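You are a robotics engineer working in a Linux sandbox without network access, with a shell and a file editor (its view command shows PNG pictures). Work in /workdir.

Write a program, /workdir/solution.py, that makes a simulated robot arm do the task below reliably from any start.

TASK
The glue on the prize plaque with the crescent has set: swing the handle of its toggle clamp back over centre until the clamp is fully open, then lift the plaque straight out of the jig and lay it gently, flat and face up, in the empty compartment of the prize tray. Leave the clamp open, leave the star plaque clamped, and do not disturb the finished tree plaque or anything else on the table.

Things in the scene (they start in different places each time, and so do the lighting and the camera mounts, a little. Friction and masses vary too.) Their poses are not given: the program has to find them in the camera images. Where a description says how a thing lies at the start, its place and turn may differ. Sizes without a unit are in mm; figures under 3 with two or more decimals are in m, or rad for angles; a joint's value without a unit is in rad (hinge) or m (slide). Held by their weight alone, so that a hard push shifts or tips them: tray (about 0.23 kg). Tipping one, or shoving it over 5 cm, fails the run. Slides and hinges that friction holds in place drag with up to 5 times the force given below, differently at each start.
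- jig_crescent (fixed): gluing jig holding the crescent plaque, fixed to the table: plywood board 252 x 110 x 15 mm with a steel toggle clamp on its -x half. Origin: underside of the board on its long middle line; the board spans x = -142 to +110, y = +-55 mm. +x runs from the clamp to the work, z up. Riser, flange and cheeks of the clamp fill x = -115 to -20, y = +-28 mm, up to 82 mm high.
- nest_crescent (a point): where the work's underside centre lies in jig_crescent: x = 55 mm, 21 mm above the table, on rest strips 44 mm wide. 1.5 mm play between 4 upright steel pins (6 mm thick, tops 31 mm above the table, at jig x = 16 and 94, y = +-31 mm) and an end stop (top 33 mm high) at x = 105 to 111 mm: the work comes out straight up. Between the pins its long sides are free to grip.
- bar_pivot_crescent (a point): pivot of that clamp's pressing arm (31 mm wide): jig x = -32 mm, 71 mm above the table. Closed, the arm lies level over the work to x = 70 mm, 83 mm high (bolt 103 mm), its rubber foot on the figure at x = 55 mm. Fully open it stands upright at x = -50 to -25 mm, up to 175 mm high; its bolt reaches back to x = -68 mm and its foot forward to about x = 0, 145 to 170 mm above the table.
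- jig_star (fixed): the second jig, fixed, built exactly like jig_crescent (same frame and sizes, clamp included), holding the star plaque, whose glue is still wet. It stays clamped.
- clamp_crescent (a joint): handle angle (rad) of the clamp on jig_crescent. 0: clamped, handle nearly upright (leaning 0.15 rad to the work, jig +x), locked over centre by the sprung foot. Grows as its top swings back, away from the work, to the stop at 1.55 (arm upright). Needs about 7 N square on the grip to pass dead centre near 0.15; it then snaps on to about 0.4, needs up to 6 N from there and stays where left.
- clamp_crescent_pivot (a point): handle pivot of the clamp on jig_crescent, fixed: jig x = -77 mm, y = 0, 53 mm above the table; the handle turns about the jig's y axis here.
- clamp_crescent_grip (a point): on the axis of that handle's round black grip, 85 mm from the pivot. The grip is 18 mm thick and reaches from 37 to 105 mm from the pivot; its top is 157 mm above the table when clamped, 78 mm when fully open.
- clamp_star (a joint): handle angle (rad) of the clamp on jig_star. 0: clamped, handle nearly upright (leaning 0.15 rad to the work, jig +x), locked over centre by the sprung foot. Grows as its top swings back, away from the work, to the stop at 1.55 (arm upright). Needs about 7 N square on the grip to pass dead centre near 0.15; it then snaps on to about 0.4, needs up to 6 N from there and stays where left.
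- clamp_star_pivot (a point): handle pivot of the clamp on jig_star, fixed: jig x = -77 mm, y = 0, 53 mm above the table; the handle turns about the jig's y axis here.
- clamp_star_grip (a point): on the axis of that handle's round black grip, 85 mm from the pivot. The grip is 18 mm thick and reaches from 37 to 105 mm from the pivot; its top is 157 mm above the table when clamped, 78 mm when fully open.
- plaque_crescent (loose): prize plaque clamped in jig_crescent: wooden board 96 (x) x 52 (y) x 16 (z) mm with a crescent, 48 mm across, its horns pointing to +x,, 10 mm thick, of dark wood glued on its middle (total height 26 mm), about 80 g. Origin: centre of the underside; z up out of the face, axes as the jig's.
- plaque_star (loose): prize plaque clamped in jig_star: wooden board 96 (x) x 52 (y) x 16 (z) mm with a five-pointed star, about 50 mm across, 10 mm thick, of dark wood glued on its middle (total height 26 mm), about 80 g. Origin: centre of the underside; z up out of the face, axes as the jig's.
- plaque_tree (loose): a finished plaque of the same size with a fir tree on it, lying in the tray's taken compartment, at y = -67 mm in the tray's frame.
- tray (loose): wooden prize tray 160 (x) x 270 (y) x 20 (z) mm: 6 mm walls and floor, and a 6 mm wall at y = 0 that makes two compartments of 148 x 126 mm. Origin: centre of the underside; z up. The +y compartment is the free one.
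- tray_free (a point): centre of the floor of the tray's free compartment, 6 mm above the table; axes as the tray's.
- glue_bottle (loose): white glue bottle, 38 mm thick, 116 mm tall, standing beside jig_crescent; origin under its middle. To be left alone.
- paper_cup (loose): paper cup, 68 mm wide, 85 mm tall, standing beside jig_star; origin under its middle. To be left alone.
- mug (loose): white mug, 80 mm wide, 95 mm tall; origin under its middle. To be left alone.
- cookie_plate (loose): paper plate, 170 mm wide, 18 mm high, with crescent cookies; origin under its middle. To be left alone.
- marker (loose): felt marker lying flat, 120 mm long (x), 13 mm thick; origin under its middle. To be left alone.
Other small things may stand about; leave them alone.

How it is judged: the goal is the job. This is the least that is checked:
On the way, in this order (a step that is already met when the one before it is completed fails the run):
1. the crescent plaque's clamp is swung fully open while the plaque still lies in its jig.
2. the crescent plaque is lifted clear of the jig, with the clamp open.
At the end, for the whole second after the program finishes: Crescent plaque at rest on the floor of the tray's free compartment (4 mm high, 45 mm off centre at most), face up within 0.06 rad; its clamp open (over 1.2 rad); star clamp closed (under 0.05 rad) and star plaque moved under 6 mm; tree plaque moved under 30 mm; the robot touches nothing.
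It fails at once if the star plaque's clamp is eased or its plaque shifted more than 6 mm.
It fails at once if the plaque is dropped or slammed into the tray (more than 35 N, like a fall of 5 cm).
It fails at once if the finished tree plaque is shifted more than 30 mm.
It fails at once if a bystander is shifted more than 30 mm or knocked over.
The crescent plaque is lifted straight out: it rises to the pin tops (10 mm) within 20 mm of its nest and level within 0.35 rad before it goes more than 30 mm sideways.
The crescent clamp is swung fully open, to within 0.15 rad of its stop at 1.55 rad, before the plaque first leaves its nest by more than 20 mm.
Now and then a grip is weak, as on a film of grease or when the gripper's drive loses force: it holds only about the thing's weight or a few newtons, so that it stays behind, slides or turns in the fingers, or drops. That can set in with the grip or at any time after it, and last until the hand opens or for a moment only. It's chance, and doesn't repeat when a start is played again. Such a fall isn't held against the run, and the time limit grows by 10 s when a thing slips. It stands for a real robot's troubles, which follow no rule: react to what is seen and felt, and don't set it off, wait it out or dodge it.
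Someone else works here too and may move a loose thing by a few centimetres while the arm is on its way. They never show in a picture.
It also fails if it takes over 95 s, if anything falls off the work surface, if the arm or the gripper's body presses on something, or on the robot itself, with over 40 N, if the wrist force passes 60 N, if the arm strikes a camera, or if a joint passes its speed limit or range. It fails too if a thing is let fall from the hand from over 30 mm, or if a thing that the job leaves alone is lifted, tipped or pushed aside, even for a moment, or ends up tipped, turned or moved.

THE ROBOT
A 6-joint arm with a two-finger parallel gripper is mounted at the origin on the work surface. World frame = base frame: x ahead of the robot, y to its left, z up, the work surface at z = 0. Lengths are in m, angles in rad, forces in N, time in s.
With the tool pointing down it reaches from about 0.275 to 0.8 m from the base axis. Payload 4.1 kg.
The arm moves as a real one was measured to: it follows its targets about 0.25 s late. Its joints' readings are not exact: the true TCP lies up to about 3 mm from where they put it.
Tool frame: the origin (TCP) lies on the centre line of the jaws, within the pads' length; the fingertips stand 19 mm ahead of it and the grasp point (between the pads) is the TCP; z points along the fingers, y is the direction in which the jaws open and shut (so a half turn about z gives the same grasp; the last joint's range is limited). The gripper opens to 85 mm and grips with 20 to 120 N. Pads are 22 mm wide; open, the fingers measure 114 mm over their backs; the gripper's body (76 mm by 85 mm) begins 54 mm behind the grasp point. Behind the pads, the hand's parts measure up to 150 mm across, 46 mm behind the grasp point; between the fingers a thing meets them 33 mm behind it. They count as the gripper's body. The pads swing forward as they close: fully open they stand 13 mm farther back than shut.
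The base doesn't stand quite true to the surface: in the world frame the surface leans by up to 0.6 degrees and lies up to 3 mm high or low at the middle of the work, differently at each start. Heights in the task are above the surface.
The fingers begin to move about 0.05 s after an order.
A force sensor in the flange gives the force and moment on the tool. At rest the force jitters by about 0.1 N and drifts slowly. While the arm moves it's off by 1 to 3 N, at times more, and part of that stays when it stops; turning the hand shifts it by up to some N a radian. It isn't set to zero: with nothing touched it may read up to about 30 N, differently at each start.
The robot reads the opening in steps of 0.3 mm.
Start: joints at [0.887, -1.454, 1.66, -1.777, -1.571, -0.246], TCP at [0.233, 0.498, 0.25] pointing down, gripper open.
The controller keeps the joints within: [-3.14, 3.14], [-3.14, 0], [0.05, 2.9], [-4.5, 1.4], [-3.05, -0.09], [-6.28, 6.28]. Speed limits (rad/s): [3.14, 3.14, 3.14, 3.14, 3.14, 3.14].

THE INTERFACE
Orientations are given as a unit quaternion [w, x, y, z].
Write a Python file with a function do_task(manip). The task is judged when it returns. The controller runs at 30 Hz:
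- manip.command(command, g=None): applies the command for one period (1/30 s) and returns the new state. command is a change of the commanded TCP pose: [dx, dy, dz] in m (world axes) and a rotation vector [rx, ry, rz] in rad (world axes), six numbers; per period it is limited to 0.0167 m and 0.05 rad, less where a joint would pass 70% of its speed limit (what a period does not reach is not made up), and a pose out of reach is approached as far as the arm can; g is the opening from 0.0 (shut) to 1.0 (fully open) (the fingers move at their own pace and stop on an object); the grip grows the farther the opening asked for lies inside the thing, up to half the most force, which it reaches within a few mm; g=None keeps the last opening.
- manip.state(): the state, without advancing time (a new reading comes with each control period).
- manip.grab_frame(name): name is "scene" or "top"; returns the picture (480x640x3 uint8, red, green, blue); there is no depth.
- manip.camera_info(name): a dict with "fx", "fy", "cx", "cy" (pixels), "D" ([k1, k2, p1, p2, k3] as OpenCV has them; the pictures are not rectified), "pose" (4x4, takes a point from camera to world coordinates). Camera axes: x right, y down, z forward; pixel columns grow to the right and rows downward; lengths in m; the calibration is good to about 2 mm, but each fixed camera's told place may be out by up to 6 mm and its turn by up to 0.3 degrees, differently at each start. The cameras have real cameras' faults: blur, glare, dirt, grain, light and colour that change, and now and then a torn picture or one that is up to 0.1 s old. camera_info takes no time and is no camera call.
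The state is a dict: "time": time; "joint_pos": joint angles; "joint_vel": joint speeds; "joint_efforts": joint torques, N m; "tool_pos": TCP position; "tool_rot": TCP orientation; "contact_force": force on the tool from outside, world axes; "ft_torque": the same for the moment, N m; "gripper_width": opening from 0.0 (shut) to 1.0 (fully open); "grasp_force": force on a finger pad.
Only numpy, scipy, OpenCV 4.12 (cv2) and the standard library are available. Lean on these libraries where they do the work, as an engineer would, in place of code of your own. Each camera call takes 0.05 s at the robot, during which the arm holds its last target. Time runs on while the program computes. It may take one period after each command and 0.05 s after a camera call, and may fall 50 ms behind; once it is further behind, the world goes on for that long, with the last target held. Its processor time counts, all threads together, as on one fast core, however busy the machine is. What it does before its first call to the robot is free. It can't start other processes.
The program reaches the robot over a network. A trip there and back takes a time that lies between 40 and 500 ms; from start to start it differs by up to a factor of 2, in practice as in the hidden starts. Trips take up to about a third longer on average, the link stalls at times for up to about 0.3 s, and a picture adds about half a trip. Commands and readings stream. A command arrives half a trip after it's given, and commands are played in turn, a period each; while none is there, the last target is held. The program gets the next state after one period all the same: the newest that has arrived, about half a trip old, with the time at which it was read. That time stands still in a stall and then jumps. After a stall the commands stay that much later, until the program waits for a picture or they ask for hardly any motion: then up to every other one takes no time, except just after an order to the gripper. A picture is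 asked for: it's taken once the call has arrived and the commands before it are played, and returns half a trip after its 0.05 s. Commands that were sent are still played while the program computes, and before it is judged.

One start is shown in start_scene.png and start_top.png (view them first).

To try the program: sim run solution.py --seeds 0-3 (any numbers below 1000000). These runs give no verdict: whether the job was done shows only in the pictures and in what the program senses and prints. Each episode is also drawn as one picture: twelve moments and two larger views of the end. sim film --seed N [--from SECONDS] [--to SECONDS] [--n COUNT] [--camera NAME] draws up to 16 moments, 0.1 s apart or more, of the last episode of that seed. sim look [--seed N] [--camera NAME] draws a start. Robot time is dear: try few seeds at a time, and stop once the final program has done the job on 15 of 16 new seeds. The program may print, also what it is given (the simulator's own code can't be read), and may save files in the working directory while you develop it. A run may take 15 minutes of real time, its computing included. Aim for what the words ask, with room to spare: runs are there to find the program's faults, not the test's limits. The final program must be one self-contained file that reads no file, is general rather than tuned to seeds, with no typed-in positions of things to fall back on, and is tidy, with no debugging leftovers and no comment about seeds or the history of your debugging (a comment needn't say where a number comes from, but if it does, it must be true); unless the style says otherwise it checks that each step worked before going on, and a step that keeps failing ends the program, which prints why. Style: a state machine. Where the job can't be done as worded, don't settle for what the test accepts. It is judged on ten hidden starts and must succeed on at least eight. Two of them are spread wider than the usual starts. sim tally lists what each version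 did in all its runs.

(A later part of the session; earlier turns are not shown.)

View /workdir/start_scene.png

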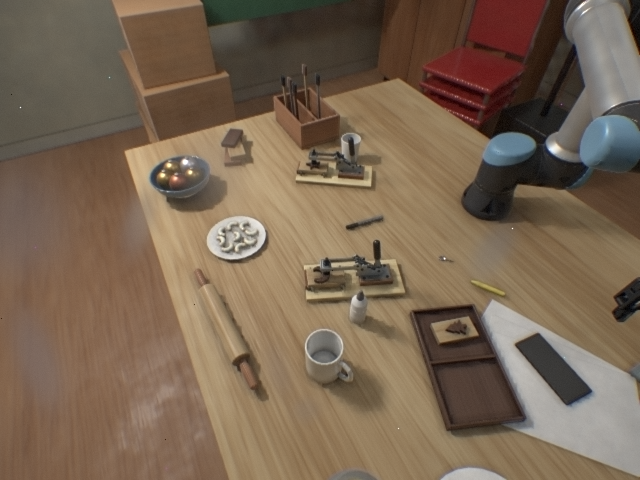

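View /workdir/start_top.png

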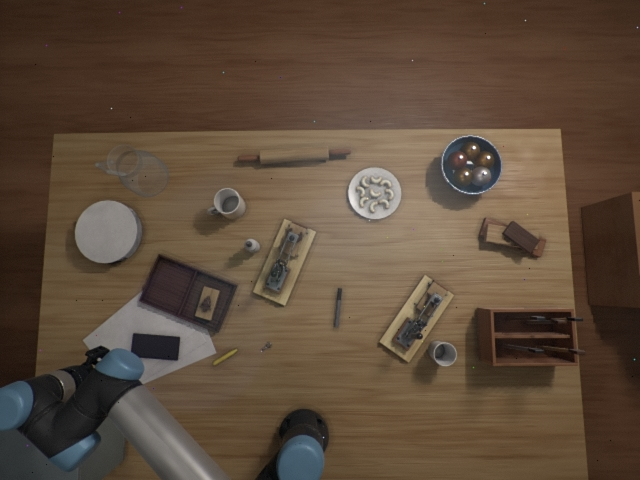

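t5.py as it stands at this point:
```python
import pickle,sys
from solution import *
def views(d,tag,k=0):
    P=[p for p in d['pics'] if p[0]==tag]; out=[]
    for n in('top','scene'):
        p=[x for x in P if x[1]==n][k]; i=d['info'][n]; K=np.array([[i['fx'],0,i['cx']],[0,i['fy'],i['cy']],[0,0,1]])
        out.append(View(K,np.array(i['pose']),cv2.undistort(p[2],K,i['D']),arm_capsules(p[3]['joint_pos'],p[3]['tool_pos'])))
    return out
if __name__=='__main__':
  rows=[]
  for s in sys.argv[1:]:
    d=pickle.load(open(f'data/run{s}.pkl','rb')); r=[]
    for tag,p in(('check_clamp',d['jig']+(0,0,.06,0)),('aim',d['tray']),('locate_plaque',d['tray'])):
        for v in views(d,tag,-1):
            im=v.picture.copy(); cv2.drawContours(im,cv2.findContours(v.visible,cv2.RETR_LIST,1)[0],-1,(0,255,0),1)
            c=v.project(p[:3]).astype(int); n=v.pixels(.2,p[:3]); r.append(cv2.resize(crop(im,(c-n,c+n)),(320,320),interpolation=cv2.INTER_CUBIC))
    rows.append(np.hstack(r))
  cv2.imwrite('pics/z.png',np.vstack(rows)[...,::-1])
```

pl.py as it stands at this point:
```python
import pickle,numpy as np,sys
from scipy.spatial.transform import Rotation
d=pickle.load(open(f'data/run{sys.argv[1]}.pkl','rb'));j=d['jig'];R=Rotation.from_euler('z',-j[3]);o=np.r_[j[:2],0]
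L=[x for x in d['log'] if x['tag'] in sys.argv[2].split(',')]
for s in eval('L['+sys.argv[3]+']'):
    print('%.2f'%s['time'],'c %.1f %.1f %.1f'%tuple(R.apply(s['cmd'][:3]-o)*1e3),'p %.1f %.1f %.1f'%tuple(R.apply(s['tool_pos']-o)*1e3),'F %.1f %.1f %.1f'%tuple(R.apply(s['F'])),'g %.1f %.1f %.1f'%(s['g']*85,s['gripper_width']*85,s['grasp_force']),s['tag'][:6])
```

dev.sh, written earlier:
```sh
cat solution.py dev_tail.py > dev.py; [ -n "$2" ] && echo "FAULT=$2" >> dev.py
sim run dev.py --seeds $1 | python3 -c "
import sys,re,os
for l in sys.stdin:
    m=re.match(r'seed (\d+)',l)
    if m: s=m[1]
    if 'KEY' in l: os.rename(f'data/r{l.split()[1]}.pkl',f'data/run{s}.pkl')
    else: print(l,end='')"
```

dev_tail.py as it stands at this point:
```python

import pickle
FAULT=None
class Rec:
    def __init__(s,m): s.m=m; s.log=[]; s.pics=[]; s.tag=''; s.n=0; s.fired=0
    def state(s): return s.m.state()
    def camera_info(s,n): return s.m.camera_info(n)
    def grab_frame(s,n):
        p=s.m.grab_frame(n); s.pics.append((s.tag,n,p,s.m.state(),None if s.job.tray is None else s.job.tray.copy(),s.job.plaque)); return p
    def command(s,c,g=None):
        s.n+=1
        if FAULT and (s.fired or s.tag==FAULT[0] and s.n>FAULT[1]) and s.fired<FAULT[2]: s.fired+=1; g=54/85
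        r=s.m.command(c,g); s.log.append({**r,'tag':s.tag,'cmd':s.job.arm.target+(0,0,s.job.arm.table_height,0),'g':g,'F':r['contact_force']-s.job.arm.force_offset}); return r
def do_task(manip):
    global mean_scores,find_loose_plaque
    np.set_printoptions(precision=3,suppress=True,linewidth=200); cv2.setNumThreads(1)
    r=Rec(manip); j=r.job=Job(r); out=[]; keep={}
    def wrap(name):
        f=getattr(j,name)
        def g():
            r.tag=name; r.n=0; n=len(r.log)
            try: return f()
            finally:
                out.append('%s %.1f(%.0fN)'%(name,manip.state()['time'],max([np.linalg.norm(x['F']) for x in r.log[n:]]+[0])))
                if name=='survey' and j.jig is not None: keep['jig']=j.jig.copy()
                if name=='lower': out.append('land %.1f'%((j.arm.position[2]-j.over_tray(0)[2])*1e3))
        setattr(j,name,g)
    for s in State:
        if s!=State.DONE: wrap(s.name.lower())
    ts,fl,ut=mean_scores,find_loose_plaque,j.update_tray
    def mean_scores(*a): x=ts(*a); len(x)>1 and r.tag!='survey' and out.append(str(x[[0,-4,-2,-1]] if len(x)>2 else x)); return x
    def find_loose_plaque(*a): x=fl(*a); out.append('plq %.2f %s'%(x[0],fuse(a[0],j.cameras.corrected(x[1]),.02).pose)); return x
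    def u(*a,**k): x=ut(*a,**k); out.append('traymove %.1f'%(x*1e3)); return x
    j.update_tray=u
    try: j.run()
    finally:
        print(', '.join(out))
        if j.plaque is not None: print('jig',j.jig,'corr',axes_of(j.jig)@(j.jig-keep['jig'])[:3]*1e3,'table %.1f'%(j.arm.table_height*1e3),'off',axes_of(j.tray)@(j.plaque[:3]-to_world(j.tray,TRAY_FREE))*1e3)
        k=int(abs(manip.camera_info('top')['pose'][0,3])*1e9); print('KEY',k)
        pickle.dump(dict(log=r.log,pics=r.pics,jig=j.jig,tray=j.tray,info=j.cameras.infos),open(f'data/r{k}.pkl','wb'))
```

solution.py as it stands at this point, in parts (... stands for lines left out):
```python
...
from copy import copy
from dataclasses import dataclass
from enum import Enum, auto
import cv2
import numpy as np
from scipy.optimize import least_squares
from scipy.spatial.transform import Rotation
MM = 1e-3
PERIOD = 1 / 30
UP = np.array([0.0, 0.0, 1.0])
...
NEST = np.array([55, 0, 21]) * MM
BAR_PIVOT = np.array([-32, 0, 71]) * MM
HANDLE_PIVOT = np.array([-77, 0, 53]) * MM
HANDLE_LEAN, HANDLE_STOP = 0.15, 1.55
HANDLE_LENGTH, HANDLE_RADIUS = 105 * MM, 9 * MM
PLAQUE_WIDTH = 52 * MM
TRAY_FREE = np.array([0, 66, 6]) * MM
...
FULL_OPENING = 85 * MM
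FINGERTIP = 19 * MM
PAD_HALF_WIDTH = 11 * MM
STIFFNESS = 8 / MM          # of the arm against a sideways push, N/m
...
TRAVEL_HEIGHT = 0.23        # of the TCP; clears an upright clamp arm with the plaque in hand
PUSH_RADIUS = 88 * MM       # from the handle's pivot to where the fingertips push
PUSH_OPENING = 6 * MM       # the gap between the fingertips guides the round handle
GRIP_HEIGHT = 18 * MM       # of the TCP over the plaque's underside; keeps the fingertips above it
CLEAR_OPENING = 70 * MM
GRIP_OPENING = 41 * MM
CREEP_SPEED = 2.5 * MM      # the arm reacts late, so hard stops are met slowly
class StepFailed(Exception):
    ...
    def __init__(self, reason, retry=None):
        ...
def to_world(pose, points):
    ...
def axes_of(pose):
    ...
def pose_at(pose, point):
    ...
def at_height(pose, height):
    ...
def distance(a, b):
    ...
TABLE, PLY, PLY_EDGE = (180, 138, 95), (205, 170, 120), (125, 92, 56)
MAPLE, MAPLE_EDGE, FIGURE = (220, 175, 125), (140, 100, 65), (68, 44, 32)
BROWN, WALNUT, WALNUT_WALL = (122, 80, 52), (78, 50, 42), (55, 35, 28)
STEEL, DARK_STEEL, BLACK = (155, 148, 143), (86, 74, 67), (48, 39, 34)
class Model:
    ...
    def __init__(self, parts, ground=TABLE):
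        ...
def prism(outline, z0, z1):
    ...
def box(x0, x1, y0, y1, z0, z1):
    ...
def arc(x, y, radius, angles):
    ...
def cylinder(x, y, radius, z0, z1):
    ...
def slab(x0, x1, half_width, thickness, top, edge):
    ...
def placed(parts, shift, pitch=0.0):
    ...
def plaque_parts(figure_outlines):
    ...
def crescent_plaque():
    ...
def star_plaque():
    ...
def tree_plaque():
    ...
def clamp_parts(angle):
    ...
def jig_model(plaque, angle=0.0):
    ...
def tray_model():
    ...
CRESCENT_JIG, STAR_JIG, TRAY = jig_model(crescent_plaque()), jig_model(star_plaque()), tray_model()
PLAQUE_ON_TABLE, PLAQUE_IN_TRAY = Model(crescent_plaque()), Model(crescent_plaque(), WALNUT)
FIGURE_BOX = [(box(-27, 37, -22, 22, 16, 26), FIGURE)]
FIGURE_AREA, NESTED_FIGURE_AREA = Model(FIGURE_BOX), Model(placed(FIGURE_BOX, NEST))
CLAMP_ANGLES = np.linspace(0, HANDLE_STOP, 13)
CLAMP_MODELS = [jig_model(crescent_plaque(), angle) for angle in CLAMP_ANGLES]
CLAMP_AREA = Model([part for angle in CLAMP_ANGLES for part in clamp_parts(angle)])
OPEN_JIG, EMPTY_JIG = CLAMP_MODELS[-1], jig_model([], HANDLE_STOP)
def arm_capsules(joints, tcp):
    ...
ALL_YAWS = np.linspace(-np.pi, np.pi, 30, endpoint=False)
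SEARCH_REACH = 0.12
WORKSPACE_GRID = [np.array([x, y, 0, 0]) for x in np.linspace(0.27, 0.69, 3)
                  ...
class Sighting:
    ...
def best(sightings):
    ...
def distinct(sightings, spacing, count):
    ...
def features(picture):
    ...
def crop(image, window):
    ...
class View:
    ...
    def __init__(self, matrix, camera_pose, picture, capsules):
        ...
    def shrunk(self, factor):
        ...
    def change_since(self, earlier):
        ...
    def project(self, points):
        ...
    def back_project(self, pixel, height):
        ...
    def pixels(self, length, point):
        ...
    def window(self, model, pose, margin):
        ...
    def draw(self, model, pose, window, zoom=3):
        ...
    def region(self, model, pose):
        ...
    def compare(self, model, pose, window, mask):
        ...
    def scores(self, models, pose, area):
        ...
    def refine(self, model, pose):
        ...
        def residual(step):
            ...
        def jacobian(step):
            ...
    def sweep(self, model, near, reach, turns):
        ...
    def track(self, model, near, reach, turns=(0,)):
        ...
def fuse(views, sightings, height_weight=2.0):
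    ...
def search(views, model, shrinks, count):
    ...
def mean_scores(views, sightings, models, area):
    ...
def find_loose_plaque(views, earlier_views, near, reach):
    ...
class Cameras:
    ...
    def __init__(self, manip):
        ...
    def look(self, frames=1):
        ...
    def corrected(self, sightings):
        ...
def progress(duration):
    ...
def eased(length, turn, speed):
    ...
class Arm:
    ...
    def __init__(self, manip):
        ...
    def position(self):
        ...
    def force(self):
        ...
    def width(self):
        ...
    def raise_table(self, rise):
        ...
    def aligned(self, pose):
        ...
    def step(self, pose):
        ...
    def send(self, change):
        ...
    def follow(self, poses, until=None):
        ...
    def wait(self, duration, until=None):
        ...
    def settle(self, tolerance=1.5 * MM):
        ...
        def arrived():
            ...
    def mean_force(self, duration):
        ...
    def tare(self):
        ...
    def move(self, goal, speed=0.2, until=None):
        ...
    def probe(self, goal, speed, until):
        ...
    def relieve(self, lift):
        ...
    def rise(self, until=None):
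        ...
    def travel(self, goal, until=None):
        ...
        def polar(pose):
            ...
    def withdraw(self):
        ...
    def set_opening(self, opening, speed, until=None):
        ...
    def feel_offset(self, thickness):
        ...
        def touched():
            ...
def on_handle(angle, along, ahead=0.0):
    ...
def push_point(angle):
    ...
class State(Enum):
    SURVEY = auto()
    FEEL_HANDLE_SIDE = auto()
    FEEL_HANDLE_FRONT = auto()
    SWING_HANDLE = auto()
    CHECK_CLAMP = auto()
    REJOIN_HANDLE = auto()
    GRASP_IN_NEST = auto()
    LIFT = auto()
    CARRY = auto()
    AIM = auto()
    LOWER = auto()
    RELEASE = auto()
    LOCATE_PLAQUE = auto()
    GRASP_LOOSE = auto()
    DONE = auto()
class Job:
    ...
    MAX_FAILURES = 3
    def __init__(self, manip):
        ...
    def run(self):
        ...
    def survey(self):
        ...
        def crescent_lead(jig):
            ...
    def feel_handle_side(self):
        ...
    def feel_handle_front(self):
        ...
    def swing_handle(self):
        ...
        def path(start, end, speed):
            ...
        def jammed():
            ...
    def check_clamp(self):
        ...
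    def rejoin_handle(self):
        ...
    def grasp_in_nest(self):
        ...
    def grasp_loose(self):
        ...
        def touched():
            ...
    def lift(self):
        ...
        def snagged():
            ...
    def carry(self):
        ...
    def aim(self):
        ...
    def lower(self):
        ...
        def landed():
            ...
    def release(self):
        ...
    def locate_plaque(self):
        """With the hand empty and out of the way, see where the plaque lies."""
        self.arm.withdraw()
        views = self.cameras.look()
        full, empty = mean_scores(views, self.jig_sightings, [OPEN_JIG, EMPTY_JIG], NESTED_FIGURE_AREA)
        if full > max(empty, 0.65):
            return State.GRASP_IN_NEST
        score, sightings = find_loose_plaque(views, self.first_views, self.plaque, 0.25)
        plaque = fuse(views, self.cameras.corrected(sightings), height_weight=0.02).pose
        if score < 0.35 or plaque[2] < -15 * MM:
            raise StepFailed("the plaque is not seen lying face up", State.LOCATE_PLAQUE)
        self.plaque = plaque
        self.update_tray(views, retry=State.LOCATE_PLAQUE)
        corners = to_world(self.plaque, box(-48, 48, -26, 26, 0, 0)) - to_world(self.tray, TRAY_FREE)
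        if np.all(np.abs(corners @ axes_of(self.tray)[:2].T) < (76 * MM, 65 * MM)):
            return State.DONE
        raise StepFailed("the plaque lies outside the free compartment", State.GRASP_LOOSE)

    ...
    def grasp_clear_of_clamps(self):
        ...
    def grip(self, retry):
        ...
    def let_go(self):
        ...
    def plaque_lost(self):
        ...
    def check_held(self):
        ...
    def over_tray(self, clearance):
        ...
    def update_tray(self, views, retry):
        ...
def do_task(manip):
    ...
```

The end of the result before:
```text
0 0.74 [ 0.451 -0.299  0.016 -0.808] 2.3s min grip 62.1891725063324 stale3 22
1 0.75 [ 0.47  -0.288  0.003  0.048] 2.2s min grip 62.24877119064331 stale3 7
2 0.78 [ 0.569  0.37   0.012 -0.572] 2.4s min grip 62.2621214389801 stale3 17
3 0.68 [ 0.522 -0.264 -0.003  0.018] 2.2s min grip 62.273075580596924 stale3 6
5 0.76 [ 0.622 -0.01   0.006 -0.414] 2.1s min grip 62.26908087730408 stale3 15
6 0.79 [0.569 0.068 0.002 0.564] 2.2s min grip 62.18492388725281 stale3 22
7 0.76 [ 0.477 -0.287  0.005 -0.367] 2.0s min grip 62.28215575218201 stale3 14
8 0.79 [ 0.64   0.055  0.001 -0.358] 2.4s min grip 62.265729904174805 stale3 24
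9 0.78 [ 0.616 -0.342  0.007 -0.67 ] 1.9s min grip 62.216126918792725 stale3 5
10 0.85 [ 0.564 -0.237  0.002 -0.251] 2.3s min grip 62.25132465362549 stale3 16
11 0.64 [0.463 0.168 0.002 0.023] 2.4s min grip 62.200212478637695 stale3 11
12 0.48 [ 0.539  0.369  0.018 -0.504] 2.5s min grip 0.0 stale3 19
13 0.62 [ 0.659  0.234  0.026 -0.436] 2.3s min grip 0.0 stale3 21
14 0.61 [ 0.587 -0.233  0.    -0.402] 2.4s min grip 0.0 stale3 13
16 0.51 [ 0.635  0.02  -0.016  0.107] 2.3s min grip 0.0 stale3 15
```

```bash
cd /workdir; export OMP_NUM_THREADS=1 OPENBLAS_NUM_THREADS=1; cat > t7.py <<'E'
from t5 import *
np.set_printoptions(precision=0,suppress=True,linewidth=200)
WHITE, GREY = (205, 198, 192), (135, 128, 122)
BOTTLE = Model([(np.vstack([cylinder(0, 0, 19, 0, 78), cylinder(0, 0, 9, 90, 92)]), WHITE),
                (np.vstack([cylinder(0, 0, 9, 92, 102), cylinder(0, 0, 3, 115, 116)]), DARK_STEEL)])
def cup(a,b,h): return Model([(np.vstack([cylinder(0,0,a,0,0),cylinder(0,0,b,h,h)]),WHITE),(cylinder(0,0,b-5,h,h),GREY)])
for s in(0,1,2,3,5,6,7,8,9,10,11,12,13,14,16):
    d=pickle.load(open(f'data/run{s}.pkl','rb')); V=views(d,'locate_plaque'); o=[]
    for m in(BOTTLE,cup(26,34,85),cup(40,40,95)):
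        r=distinct([x for sp in WORKSPACE_GRID for v in V for x in v.sweep(m,sp,.12,(0,))],.03,12)
        r=distinct([fuse(V,[v.sweep(m,x.pose,.015,(0,))[0] for v in V]) for x in r],.06,3)
        o+=[axes_of(d['jig'])[:2]@(r[0].pose-d['jig'])[:3]*1e3,' '.join('%.2f'%x.score for x in r),'|']
    print(s,*o)
E
python3 t7.py
```

```text
0 [-39. 116.] 0.53 0.51 0.40 | [ 386. -238.] 0.45 0.31 0.27 | [229. 198.] 0.55 0.24 0.24 |
1 [-18. 114.] 0.55 0.41 0.34 | [ 83. 407.] 0.56 0.31 0.31 | [275. 186.] 0.52 0.27 0.22 |
2 [-15. 115.] 0.65 0.41 0.40 | [-158.  218.] 0.42 0.34 0.32 | [-56. 723.] 0.54 0.28 0.27 |
3 [-29. 105.] 0.53 0.40 0.38 | [-176.  202.] 0.66 0.30 0.29 | [161. 244.] 0.57 0.27 0.26 |
5 [-16.  99.] 0.45 0.41 0.37 | [ 271. -760.] 0.40 0.36 0.29 | [ 259. -101.] 0.54 0.28 0.28 |
6 [-55. 112.] 0.55 0.41 0.34 | [ 119. -728.] 0.47 0.29 0.27 | [216. -97.] 0.50 0.27 0.24 |
7 [-37. 105.] 0.58 0.43 0.43 | [ 130. -364.] 0.60 0.35 0.27 | [179.   6.] 0.57 0.30 0.30 |
8 [317. 476.] 0.43 0.38 0.37 | [251. 376.] 0.36 0.31 0.29 | [510. 305.] 0.45 0.33 0.29 |
9 [-175. -262.] 0.47 0.42 0.40 | [-102. -346.] 0.62 0.31 0.27 | [ 150. -187.] 0.52 0.27 0.26 |
10 [-44. 106.] 0.55 0.39 0.38 | [ 319. -287.] 0.58 0.32 0.29 | [263.  11.] 0.53 0.25 0.25 |
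11 [-475.  519.] 0.40 0.36 0.34 | [-398.  442.] 0.53 0.36 0.24 | [-144.  573.] 0.56 0.26 0.23 |
12 [-10. 113.] 0.58 0.35 0.35 | [ 258. -462.] 0.47 0.33 0.28 | [287. -80.] 0.50 0.28 0.25 |
13 [-10. 101.] 0.55 0.40 0.37 | [ -18. -294.] 0.59 0.33 0.28 | [ -18. -287.] 0.26 0.26 0.25 |
14 [-47. 118.] 0.61 0.48 0.46 | [162. 200.] 0.61 0.29 0.29 | [347. 100.] 0.50 0.30 0.29 |
16 [-39. 112.] 0.63 0.42 0.33 | [ 159. -361.] 0.43 0.30 0.27 | [270. -79.] 0.48 0.25 0.24 |
```

```bash
cd /workdir; sed -i 's/plaque\[2\] < -15 \* MM/plaque[2] < -18 * MM/' solution.py; python3 - <<'E'
s=open('dev_tail.py').read()
s=s.replace("        r=s.m.command(c,g); ","""        r=s.m.command(c,g)
        if FAULT and FAULT[0]=='jam':
            if s.tag=='swing_handle' and s.n==FAULT[1] and not hasattr(s,'j'): s.j=1; r={**r,'contact_force':r['contact_force']+50}
            if s.tag=='lift' and s.n==1: s.job.tray=s.job.tray+(.03,-.035,0,.2)
        """)
open('dev_tail.py','w').write(s)
E
bash dev.sh 13 "('lift',42,6)"; bash dev.sh 14 "('carry',32,6)"; bash dev.sh 17 "('jam',70,0)"; bash dev.sh 18 "('carry',3,6)"
```

```text
seed 13: ran (72.27 s, 6.2 s of it while the program computed)
  peaks (forces smoothed over 0.04 s; joint_speed as a share of its limit): {'wrist_N': 30.67, 'joint_speed': 0.44}
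  printed:
    CARRY: the plaque slipped from the hand; going on with LOCATE_PLAQUE.
    Done: the clamp is open and the crescent plaque lies in the tray.
    survey 6.4(0N), feel_handle_side 14.9(6N), feel_handle_front 18.4(18N), swing_handle 29.8(25N), [0.171 0.292 0.424 0.615], check_clamp 32.5(31N), grasp_in_nest 39.7(7N), lift 41.6(7N), carry 41.7(3N), [0.797 0.145], locate_plaque 44.0(3N), grasp_in_nest 51.1(5N), lift 53.0(4N), carry 55.5(5N), traymove 5.0, aim 57.3(4N), lower 65.7(6N), land 0.0, release 66.7(10N), [-0.12   0.006], plq 0.76 [ 0.565 -0.223  0.005  0.503], traymove 5.2, locate_plaque 70.8(3N)
    jig [ 0.613  0.247  0.    -0.381] corr [-0.491 -2.126  0.   ] table -2.1 off [ 1.137 -2.371 -1.079]
seed 13 drawn, picture: /workdir/pics/film_32_13.png
1 run
seed 14: ran (76.93 s, 7.95 s of it while the program computed)
  peaks (forces smoothed over 0.04 s; joint_speed as a share of its limit): {'wrist_N': 29.13, 'joint_speed': 0.34}
  printed:
    CARRY: the plaque slipped from the hand; going on with LOCATE_PLAQUE.
    LOCATE_PLAQUE: the plaque lies outside the free compartment; going on with GRASP_LOOSE.
    GRASP_LOOSE: the plaque is not between the fingers; going on with LOCATE_PLAQUE.
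    LOCATE_PLAQUE: the plaque lies outside the free compartment; going on with GRASP_LOOSE.
    GRASP_LOOSE: the plaque is not between the fingers; going on with LOCATE_PLAQUE.
    Giving up in LOCATE_PLAQUE: the plaque lies outside the free compartment.
    survey 6.1(0N), feel_handle_side 13.9(4N), feel_handle_front 17.7(12N), swing_handle 29.1(24N), [0.245 0.41  0.53  0.665], check_clamp 31.6(30N), grasp_in_nest 38.7(9N), lift 40.6(8N), carry 42.1(3N), [-0.111  0.036], plq 0.62 [ 0.587 -0.237  0.005 -0.399], traymove 0.3, locate_plaque 45.5(5N), grasp_loose 56.3(11N), [-0.117  0.034], plq 0.60 [ 0.587 -0.237  0.005 -0.398], traymove 0.4, locate_plaque 60.5(5N), grasp_loose 71.3(11N), [-0.111  0.033], plq 0.60 [ 0.587 -0.237  0.007 -0.405], traymove 0.0, locate_plaque 75.5(5N)
    jig [ 0.541 -0.1    0.     0.587] corr [-3.66  -5.658  0.   ] table -3.3 off [-75.45  103.744   0.643]
seed 14 drawn, picture: /workdir/pics/film_33_14.png
1 run
seed 17: ran (71.27 s, 6.48 s of it while the program computed)
  peaks (forces smoothed over 0.04 s; joint_speed as a share of its limit): {'wrist_N': 20.37, 'joint_speed': 0.36}
  printed:
    CHECK_CLAMP: the handle is not at its stop (seen at 0.39 rad); going on with REJOIN_HANDLE.
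    AIM: the tray has moved; going on with AIM.
    Done: the clamp is open and the crescent plaque lies in the tray.
    survey 6.8(0N), feel_handle_side 15.3(5N), feel_handle_front 18.8(12N), swing_handle 21.3(91N), [0.439 0.261 0.267 0.25 ], check_clamp 23.9(8N), rejoin_handle 26.7(3N), swing_handle 38.4(14N), [0.21  0.324 0.508 0.675], check_clamp 41.3(20N), grasp_in_nest 48.8(8N), lift 50.7(6N), carry 53.0(4N), traymove 42.9, aim 54.4(3N), traymove 0.5, aim 56.9(2N), traymove 0.6, lower 64.3(7N), land 4.0, release 65.3(1N), [-0.141  0.097], plq 0.77 [0.534 0.079 0.01  0.184], traymove 1.6, locate_plaque 69.8(3N)
    jig [ 0.548 -0.352  0.    -0.214] corr [-0.841 -6.911  0.   ] table -4.4 off [-2.05   5.085  4.243]
seed 17 drawn, picture: /workdir/pics/film_34_17.png
1 run
seed 18: ran (79.28 s, 7.36 s of it while the program computed)
  peaks (forces smoothed over 0.04 s; joint_speed as a share of its limit): {'wrist_N': 24.79, 'joint_speed': 0.44}
  printed:
    CARRY: the plaque slipped from the hand; going on with LOCATE_PLAQUE.
    LOCATE_PLAQUE: the plaque lies outside the free compartment; going on with GRASP_LOOSE.
    Done: the clamp is open and the crescent plaque lies in the tray.
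    survey 6.4(0N), feel_handle_side 14.8(5N), feel_handle_front 18.1(13N), swing_handle 29.2(16N), [0.169 0.3   0.46  0.717], check_clamp 31.6(23N), grasp_in_nest 38.5(13N), lift 40.5(8N), carry 41.1(2N), [ 0.065 -0.011], plq 0.74 [ 0.469 -0.377  0.022 -0.707], traymove 2.1, locate_plaque 44.5(3N), grasp_loose 61.4(26N), lift 63.3(5N), carry 65.9(22N), traymove 3.5, aim 68.1(5N), traymove 0.8, lower 72.6(6N), land 15.4, release 73.5(1N), [-0.08   0.198], plq 0.71 [0.583 0.126 0.009 0.4  ], traymove 2.4, locate_plaque 77.8(3N)
    jig [ 0.437 -0.357  0.    -0.668] corr [ 1.02  -6.956  0.   ] table -3.2 off [6.492 5.166 2.639]
seed 18 drawn, picture: /workdir/pics/film_35_18.png
1 run
```

```bash
cd /workdir; python3 pl.py 14 grasp_loose 130:330:8; echo; python3 pl.py 18 grasp_loose 150::14;echo; python3 pl.py 18 carry 18::4; sim film --seed 18 --from 60.5 --to 65 --n 9; sim tally | tail -6
```

```text
49.91 c -37.0 -139.2 31.3 p -37.0 -139.2 32.6 F -0.1 -0.1 -0.3 g 75.0 74.8 0.0 grasp_
50.17 c -37.0 -139.2 30.3 p -37.0 -139.2 31.7 F -0.3 0.3 -0.1 g 75.0 74.8 0.0 grasp_
50.41 c -37.0 -139.2 29.4 p -37.0 -139.2 30.9 F -0.3 0.4 -0.1 g 75.0 74.8 0.0 grasp_
50.71 c -37.0 -139.2 28.5 p -37.0 -139.2 29.9 F -0.6 0.2 -0.6 g 75.0 74.8 0.0 grasp_
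50.97 c -37.0 -139.2 27.6 p -37.0 -139.2 29.0 F -0.6 0.4 -0.5 g 75.0 74.8 0.0 grasp_
51.23 c -37.0 -139.2 36.7 p -36.9 -139.4 28.6 F -0.7 2.5 7.4 g 75.0 74.8 3.8 grasp_
51.51 c -37.0 -139.2 36.7 p -37.0 -139.2 32.2 F -0.2 0.3 -0.5 g 75.0 74.8 0.0 grasp_
51.77 c -37.0 -139.2 36.7 p -37.0 -139.2 36.1 F -0.1 0.4 -0.9 g 74.5 74.8 0.0 grasp_
52.02 c -37.0 -139.2 36.7 p -37.0 -139.2 36.6 F -0.1 0.2 -0.6 g 72.4 74.2 0.0 grasp_
52.29 c -37.0 -139.2 36.7 p -37.0 -139.2 36.7 F -0.0 0.1 -0.3 g 70.2 72.3 0.0 grasp_
52.55 c -37.0 -139.2 36.7 p -37.0 -139.2 36.7 F -0.1 0.3 -0.5 g 68.1 70.1 0.0 grasp_
52.83 c -37.0 -139.2 36.7 p -37.0 -139.2 36.7 F 0.1 0.3 -0.4 g 66.0 67.8 0.0 grasp_
53.08 c -37.0 -139.2 36.7 p -37.0 -139.2 36.7 F -0.3 0.2 -0.4 g 63.9 65.9 0.0 grasp_
53.37 c -37.0 -139.2 36.7 p -37.0 -139.2 36.7 F -0.5 0.1 -0.2 g 61.8 63.7 0.0 grasp_
53.63 c -37.0 -139.2 36.7 p -37.0 -139.2 36.7 F -0.3 0.3 -0.4 g 59.7 61.5 0.0 grasp_
53.90 c -37.0 -139.2 36.7 p -37.0 -139.2 36.7 F -0.3 0.1 -0.5 g 57.6 59.6 0.0 grasp_
54.17 c -37.0 -139.2 36.7 p -37.0 -139.2 36.7 F -0.4 0.3 -0.6 g 55.5 57.3 0.0 grasp_
54.44 c -37.0 -139.2 36.7 p -37.0 -139.2 36.7 F -0.3 0.2 -0.3 g 53.3 55.1 0.0 grasp_
54.70 c -37.0 -139.2 36.7 p -37.0 -139.2 36.7 F -0.2 0.1 -0.7 g 51.2 53.2 0.0 grasp_
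54.98 c -37.0 -139.2 36.7 p -37.0 -139.2 36.7 F -0.6 0.3 0.2 g 49.1 51.0 0.3 grasp_
55.24 c -37.0 -139.2 36.7 p -36.9 -139.2 36.9 F -0.2 1.5 1.7 g 47.5 49.4 1.7 grasp_
55.49 c -37.0 -139.2 36.7 p -36.8 -139.2 37.0 F 0.5 1.8 3.3 g 47.0 48.1 2.9 grasp_
55.75 c -37.0 -139.2 36.7 p -36.7 -139.3 37.1 F 0.6 1.9 4.7 g 47.0 47.1 3.7 grasp_
56.02 c -37.0 -139.2 36.7 p -36.8 -139.3 37.1 F 0.5 2.0 4.8 g 47.0 47.1 3.7 grasp_
56.31 c -37.0 -139.2 36.7 p -36.7 -139.3 37.1 F 0.4 2.0 4.8 g 47.0 47.1 3.7 grasp_

49.56 c 37.7 3.8 45.9 p 37.7 3.8 47.5 F -0.5 0.1 0.1 g 75.0 74.8 0.0 grasp_
50.01 c 37.7 3.8 44.3 p 37.7 3.8 45.9 F -0.3 0.8 0.0 g 75.0 74.8 0.0 grasp_
50.47 c 37.7 3.8 42.6 p 37.7 3.8 44.3 F -0.2 0.4 0.2 g 75.0 74.8 0.0 grasp_
50.94 c 37.7 3.8 41.0 p 37.7 3.8 42.7 F 0.1 0.1 0.5 g 75.0 74.8 0.0 grasp_
51.41 c 37.7 3.8 39.4 p 37.7 3.8 41.1 F -0.5 0.1 0.2 g 75.0 74.8 0.0 grasp_
51.88 c 37.7 3.8 37.8 p 37.7 3.8 39.4 F -0.1 0.3 -0.5 g 75.0 74.8 0.0 grasp_
52.33 c 37.7 3.8 36.1 p 37.7 3.8 37.9 F -0.8 -0.0 -0.1 g 75.0 74.8 0.0 grasp_
52.83 c 37.7 3.8 34.5 p 37.7 3.8 36.1 F -0.4 -0.3 -0.1 g 75.0 74.8 0.0 grasp_
53.28 c 37.7 3.8 32.9 p 37.7 3.8 34.5 F -0.3 -0.0 0.2 g 75.0 74.8 0.0 grasp_
53.76 c 37.7 3.8 31.3 p 37.7 3.8 32.9 F -0.1 -0.5 -0.0 g 75.0 74.8 0.0 grasp_
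54.22 c 37.7 3.8 29.6 p 37.7 3.8 31.3 F -1.1 -0.3 -0.2 g 75.0 74.8 0.0 grasp_
54.69 c 37.7 3.8 28.0 p 37.7 3.8 29.6 F -0.3 0.1 0.2 g 75.0 74.8 0.0 grasp_
55.15 c 37.7 3.8 26.4 p 37.7 3.8 28.0 F -0.5 -0.0 0.2 g 75.0 74.8 0.0 grasp_
55.62 c 37.7 3.8 24.7 p 37.7 3.8 26.4 F -0.6 0.0 0.0 g 75.0 74.8 0.0 grasp_
56.06 c 37.7 3.8 23.1 p 37.7 3.8 24.9 F -0.9 0.0 0.2 g 75.0 74.8 0.0 grasp_
56.56 c 37.7 3.8 32.0 p 37.8 3.8 23.8 F -9.9 -0.1 16.5 g 75.0 75.2 8.2 grasp_
57.02 c 37.7 3.8 32.0 p 37.7 3.8 30.5 F -1.1 0.3 -0.5 g 75.0 74.8 0.0 grasp_
57.49 c 37.7 3.8 32.0 p 37.7 3.8 31.9 F 0.2 -0.2 -0.2 g 71.3 73.3 0.0 grasp_
57.95 c 37.7 3.8 32.0 p 37.7 3.8 32.0 F 0.3 -0.2 -0.3 g 67.6 69.4 0.0 grasp_
58.38 c 37.7 3.8 32.0 p 37.7 3.8 32.0 F 0.2 -0.4 0.0 g 63.9 66.2 0.0 grasp_
58.88 c 37.7 3.8 32.0 p 37.7 3.8 32.0 F -0.1 -0.2 -0.3 g 60.2 62.4 0.0 grasp_
59.27 c 37.7 3.8 32.0 p 37.7 3.8 32.0 F 0.2 -0.3 -0.2 g 56.5 59.2 0.0 grasp_
59.83 c 37.7 3.8 32.0 p 37.7 3.8 32.0 F 0.2 -0.3 -0.1 g 53.3 56.1 0.0 grasp_
60.27 c 37.6 2.5 32.0 p 38.0 3.0 32.4 F 0.7 -6.5 3.1 g 63.8 52.6 3.2 grasp_
60.75 c 37.6 2.5 32.0 p 37.6 2.8 32.0 F -0.7 -0.2 -0.8 g 55.7 63.7 0.0 grasp_
61.21 c 37.6 2.5 32.0 p 37.6 2.5 32.0 F -0.9 0.2 -0.3 g 44.3 52.9 0.0 grasp_

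41.10 c 37.0 131.9 226.8 p 56.2 16.8 225.2 F 0.3 0.2 -0.3 g 41.0 44.6 0.0 carry
63.41 c 37.6 4.6 226.8 p 39.0 2.1 148.9 F -2.4 -4.1 -17.8 g 41.0 50.3 66.5 carry
63.55 c 37.2 20.7 226.8 p 39.0 2.1 183.8 F 0.3 -0.7 0.3 g 41.0 50.3 67.8 carry
63.69 c 35.3 50.3 226.8 p 38.6 2.3 209.3 F -0.7 -0.5 0.3 g 41.0 50.3 67.8 carry
63.83 c 30.4 90.7 226.8 p 38.1 5.3 220.3 F -0.8 0.6 -0.9 g 41.0 50.3 67.8 carry
63.96 c 20.8 138.8 226.8 p 37.5 17.4 224.4 F -1.1 -0.4 -2.2 g 41.0 50.3 67.8 carry
64.09 c 5.6 191.3 226.8 p 36.1 41.0 225.9 F -0.8 0.8 -1.1 g 41.0 50.3 67.8 carry
64.22 c -15.7 245.1 226.8 p 32.9 73.1 226.4 F -0.5 0.1 -1.5 g 41.0 50.3 67.8 carry
64.31 c -42.4 297.0 226.8 p 28.5 101.8 226.6 F 1.0 0.3 -2.5 g 41.0 50.3 67.8 carry
64.48 c -72.8 344.4 226.8 p 13.8 165.1 226.7 F 2.0 -2.4 -0.9 g 41.0 50.3 67.8 carry
64.62 c -104.6 385.2 226.8 p -2.7 214.0 226.7 F -1.4 1.3 -2.1 g 41.0 50.3 67.8 carry
64.76 c -134.8 418.1 226.8 p -19.0 252.1 226.7 F 1.9 0.9 -2.3 g 41.0 50.3 67.8 carry
64.89 c -160.2 442.2 226.8 p -40.4 293.5 226.7 F 2.0 1.7 -0.5 g 41.0 50.3 67.8 carry
65.02 c -177.5 457.2 226.8 p -65.8 334.3 226.7 F -1.4 1.3 -0.3 g 41.0 50.3 67.8 carry
65.13 c -183.8 462.4 226.8 p -91.9 369.8 226.7 F -0.9 2.1 0.2 g 41.0 50.3 67.8 carry
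65.28 c -183.8 462.4 215.9 p -123.3 406.2 226.7 F 0.9 1.1 -0.1 g 41.0 50.3 67.8 carry
65.42 c -183.8 462.4 188.9 p -152.0 434.7 226.8 F 1.4 2.3 0.2 g 41.0 50.3 67.8 carry
65.56 c -183.8 462.4 154.4 p -169.7 450.5 226.8 F 0.4 1.9 -1.9 g 41.0 50.3 67.8 carry
65.68 c -183.8 462.4 121.0 p -178.1 457.7 224.7 F 1.5 1.0 -0.8 g 41.0 50.3 67.8 carry
65.74 c -183.8 462.4 97.2 p -180.1 459.5 221.1 F 2.1 2.4 -1.7 g 41.0 50.3 67.8 carry
picture: /workdir/pics/part_3_18.png
version 9, dev.py: 3 runs, on seeds 14-16; peak wrist force 61 N, highest fall 165 mm, largest shift of a thing to be left alone 3 mm
version 10, dev.py: 1 runs, on seeds 13; peak wrist force 31 N, highest fall 20 mm, largest shift of a thing to be left alone 0 mm
version 11, dev.py: 1 runs, on seeds 14; peak wrist force 29 N, highest fall 165 mm, largest shift of a thing to be left alone 3 mm
version 12, dev.py: 1 runs, on seeds 17; peak wrist force 20 N, highest fall 0 mm, largest shift of a thing to be left alone 0 mm
version 13, dev.py: 1 runs, on seeds 18; peak wrist force 25 N, highest fall 125 mm, largest shift of a thing to be left alone 0 mm
The program as it stands hasn't run.
```

View /workdir/pics/part_3_18.png

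```bash
cd /workdir; sed -n '/^class Job/,$p' solution.py | sed -n '115,300p'
```

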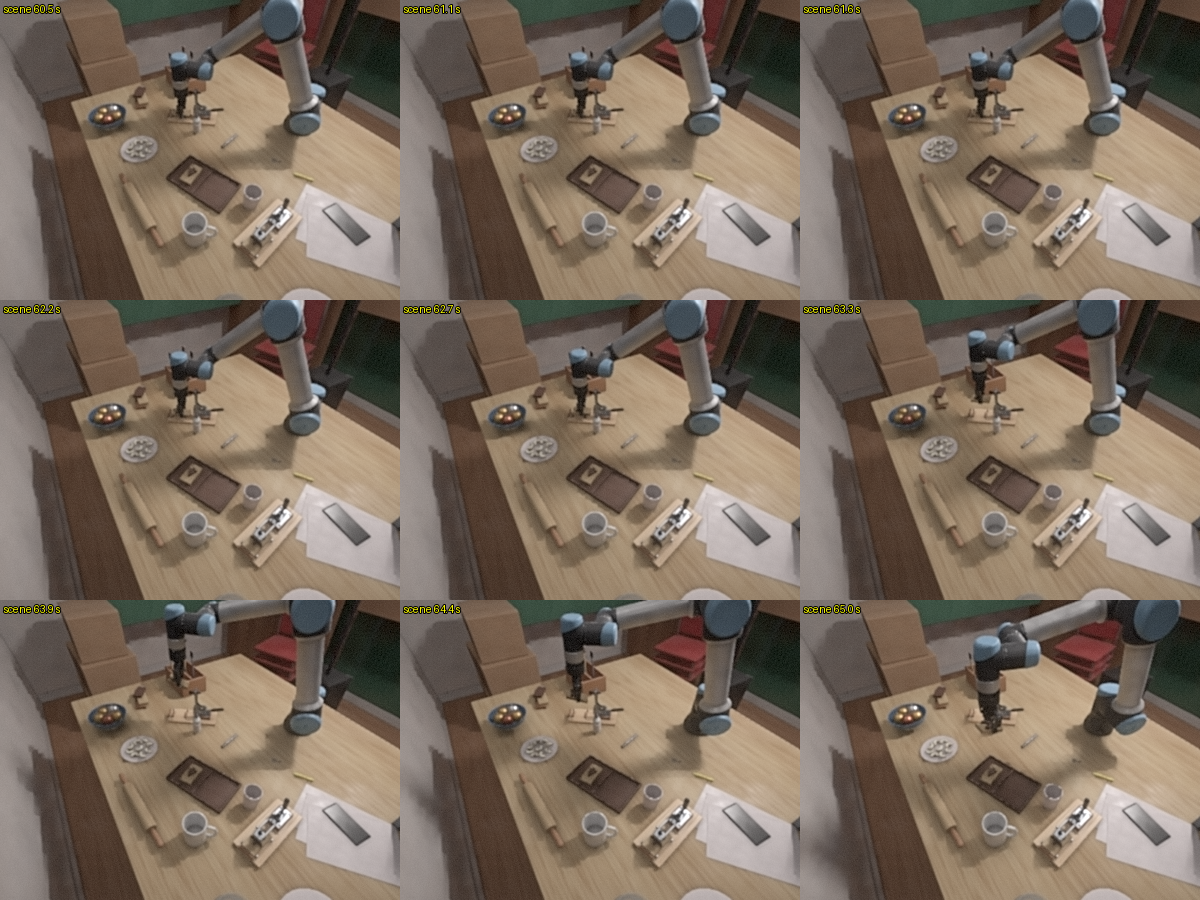

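```text
            raise StepFailed(f"the handle is not at its stop (seen at {self.handle_angle:.2f} rad)",
                             State.REJOIN_HANDLE)
        return State.GRASP_IN_NEST

    def rejoin_handle(self):
        """Come down just ahead of a handle that was left part of the way round."""
        self.stop_felt = False
        if self.handle_angle < 0.2:
            return State.FEEL_HANDLE_SIDE
        self.handle_angle -= 0.3
        ahead = pose_at(self.jig, push_point(self.handle_angle))
        self.arm.opening = PUSH_OPENING
        self.arm.travel(ahead)
        self.arm.move(ahead, 0.08)
        self.arm.tare()
        return State.SWING_HANDLE

    def grasp_in_nest(self):
        """Grip the plaque's long sides between the pins, near its centre of mass."""
        arm = self.arm
        grasp = pose_at(self.jig, NEST + (2 * MM, 0, GRIP_HEIGHT))
        arm.opening = PLAQUE_WIDTH + 12 * MM
        arm.travel(grasp)
        arm.settle(4 * MM)
        arm.move(grasp, 0.13)
        arm.tare()
        return self.grip(retry=State.GRASP_IN_NEST)

    def grasp_loose(self):
        """Feel the way down round a plaque that has slipped from the hand, and grip it."""
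        arm = self.arm
        grasp = self.grasp_clear_of_clamps()

        def touched():
            return arm.force[2] > 3

        arm.opening = CLEAR_OPENING + 5 * MM
        arm.travel(grasp)
        arm.settle(8 * MM)
        arm.move(grasp + (0, 0, 14 * MM, 0), 0.15)
        arm.tare()
        if arm.probe(grasp - (0, 0, 16 * MM, 0), 3.5 * MM, touched) or arm.wait(0.5, touched):
            arm.relieve(8 * MM)     # room for the pads to swing forward as they close
        else:
            arm.relieve(10 * MM)
        arm.wait(0.3)
        arm.settle()
        return self.grip(retry=State.LOCATE_PLAQUE)

    def lift(self):
        """Straight up, slowly until the plaque is clear of the pins."""
        arm = self.arm
        grasp = arm.target

        def snagged():
            return arm.force[2] < -15

        if arm.move(grasp + (0, 0, 18 * MM, 0), 0.018, snagged):
            arm.probe(grasp, 0.1, None)
            self.let_go()
            raise StepFailed("the plaque is caught on something", State.LOCATE_PLAQUE)
        arm.rise(self.plaque_lost)
        self.check_held()
        return State.CARRY

    def carry(self):
        self.arm.travel(pose_at(self.tray, TRAY_FREE), self.plaque_lost)
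        self.check_held()
        self.arm.move(self.over_tray(70 * MM), until=self.plaque_lost)
        self.check_held()
        return State.AIM

    def aim(self):
        """Hover over the free compartment until a fresh look finds the tray where it was."""
        self.arm.move(self.over_tray(70 * MM))
        self.arm.settle(5 * MM)
        self.check_held()
        if self.update_tray(self.cameras.look(), retry=State.AIM) > 12 * MM:
            raise StepFailed("the tray has moved", State.AIM)
        held_by_figure = self.arm.width < self.held_width - 1.5 * MM    # it has slid down the pads
        self.arm.move(self.over_tray(40 * MM if held_by_figure else 26 * MM), 0.06)
        return State.LOWER

    def lower(self):
        """Go down ever more slowly until the tray's floor carries the plaque."""
        arm = self.arm
        doubt = 4 * MM + 0.0105 * distance(self.tray, self.jig)     # the table may lean

        def landed():
            return arm.force[2] > 3 or self.plaque_lost()

        arm.tare()
        touched = arm.target[2] > self.over_tray(doubt)[2] and arm.probe(self.over_tray(doubt), 5 * MM, landed)
        touched = touched or arm.probe(self.over_tray(-doubt - 8 * MM), CREEP_SPEED, landed)
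        early = arm.position[2] > self.over_tray(doubt / 2)[2]
        arm.relieve(0.2 * MM)
        firm = arm.wait(0.6, lambda: arm.force[2] > 5)
        self.check_held()
        if not touched:
            raise StepFailed("the tray's floor was not felt", State.AIM)
        if not firm:
            raise StepFailed("what was felt is not the tray's floor", State.LOWER)
        if early and self.update_tray(self.cameras.look(), retry=State.AIM) > 15 * MM:
            arm.move(arm.target + (0, 0, 30 * MM, 0))
            raise StepFailed("the tray has moved under the plaque", State.AIM)
        return State.RELEASE

    def release(self):
        self.let_go()
        return State.LOCATE_PLAQUE

    def locate_plaque(self):
        """With the hand empty and out of the way, see where the plaque lies."""
        self.arm.withdraw()
        views = self.cameras.look()
        full, empty = mean_scores(views, self.jig_sightings, [OPEN_JIG, EMPTY_JIG], NESTED_FIGURE_AREA)
        if full > max(empty, 0.65):
            return State.GRASP_IN_NEST
        score, sightings = find_loose_plaque(views, self.first_views, self.plaque, 0.25)
        plaque = fuse(views, self.cameras.corrected(sightings), height_weight=0.02).pose
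        if score < 0.35 or plaque[2] < -18 * MM:
            raise StepFailed("the plaque is not seen lying face up", State.LOCATE_PLAQUE)
        self.plaque = plaque
        self.update_tray(views, retry=State.LOCATE_PLAQUE)
        corners = to_world(self.plaque, box(-48, 48, -26, 26, 0, 0)) - to_world(self.tray, TRAY_FREE)
        if np.all(np.abs(corners @ axes_of(self.tray)[:2].T) < (76 * MM, 65 * MM)):
            return State.DONE
        raise StepFailed("the plaque lies outside the free compartment", State.GRASP_LOOSE)

    # Helpers of the states.

    def grasp_clear_of_clamps(self):
        """The grasp nearest the loose plaque's middle at which the hand meets neither clamp."""
        points = np.vstack([to_world(self.jig, OPEN_JIG.points), to_world(self.star_jig, STAR_JIG.points)])
        middle = at_height(self.plaque, max(self.plaque[2], 0) + GRIP_HEIGHT)
        for shift in np.array([0, 10, -10, 20, -20]) * MM:
            grasp = pose_at(middle, (shift, 0, 0))
            x, y, z = axes_of(grasp) @ (points - grasp[:3]).T
            knuckles = (abs(x) < 25 * MM) & (abs(y) < 78 * MM) & (z > 15 * MM)
            body = (abs(x) < 44 * MM) & (abs(y) < 48 * MM) & (z > 45 * MM)
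            if not np.any(knuckles | body):
                return grasp
        raise StepFailed("the plaque lies too close to a clamp to be gripped")

    def grip(self, retry):
        """Centre the jaws on the plaque by touch, then close them."""
        arm = self.arm
        self.plaque = arm.target - (0, 0, GRIP_HEIGHT, 0)
        offset = arm.feel_offset(PLAQUE_WIDTH)
        if offset is None:
            raise StepFailed("the plaque is not between the fingers", State.LOCATE_PLAQUE)
        arm.move(arm.target + np.r_[offset, 0])
        arm.wait(0.2)
        arm.settle()
        arm.set_opening(GRIP_OPENING, 25 * MM)
        if not arm.wait(1.0, lambda: arm.state["grasp_force"] > 30 and abs(arm.width - PLAQUE_WIDTH) < 5 * MM):
            self.let_go()
            raise StepFailed("there is no firm grip on the plaque", retry)
        self.held_width = arm.width
        return State.LIFT

    def let_go(self):
        arm = self.arm
        arm.set_opening(PLAQUE_WIDTH + 2 * MM, 25 * MM)
        arm.set_opening(CLEAR_OPENING, 60 * MM)
        if not arm.wait(2.0, lambda: arm.width > CLEAR_OPENING - 5 * MM):
            raise StepFailed("the hand does not open")

    def plaque_lost(self):
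        """Whether the jaws have shut on nothing; until then the plaque is where the hand is."""
        if self.arm.width < GRIP_OPENING + 3 * MM:
            return True
        self.plaque = np.r_[self.arm.position - GRIP_HEIGHT * UP, self.arm.target[3]]
        return False

    def check_held(self):
        if self.plaque_lost():
            self.arm.opening = CLEAR_OPENING
            raise StepFailed("the plaque slipped from the hand", State.LOCATE_PLAQUE)

    def over_tray(self, clearance):
        """The tool pose that holds the plaque this far above the free compartment's floor."""
        return pose_at(self.tray, TRAY_FREE + (GRIP_HEIGHT + clearance) * UP)

    def update_tray(self, views, retry):
        """Find the tray again; returns how far its free compartment has moved."""
```

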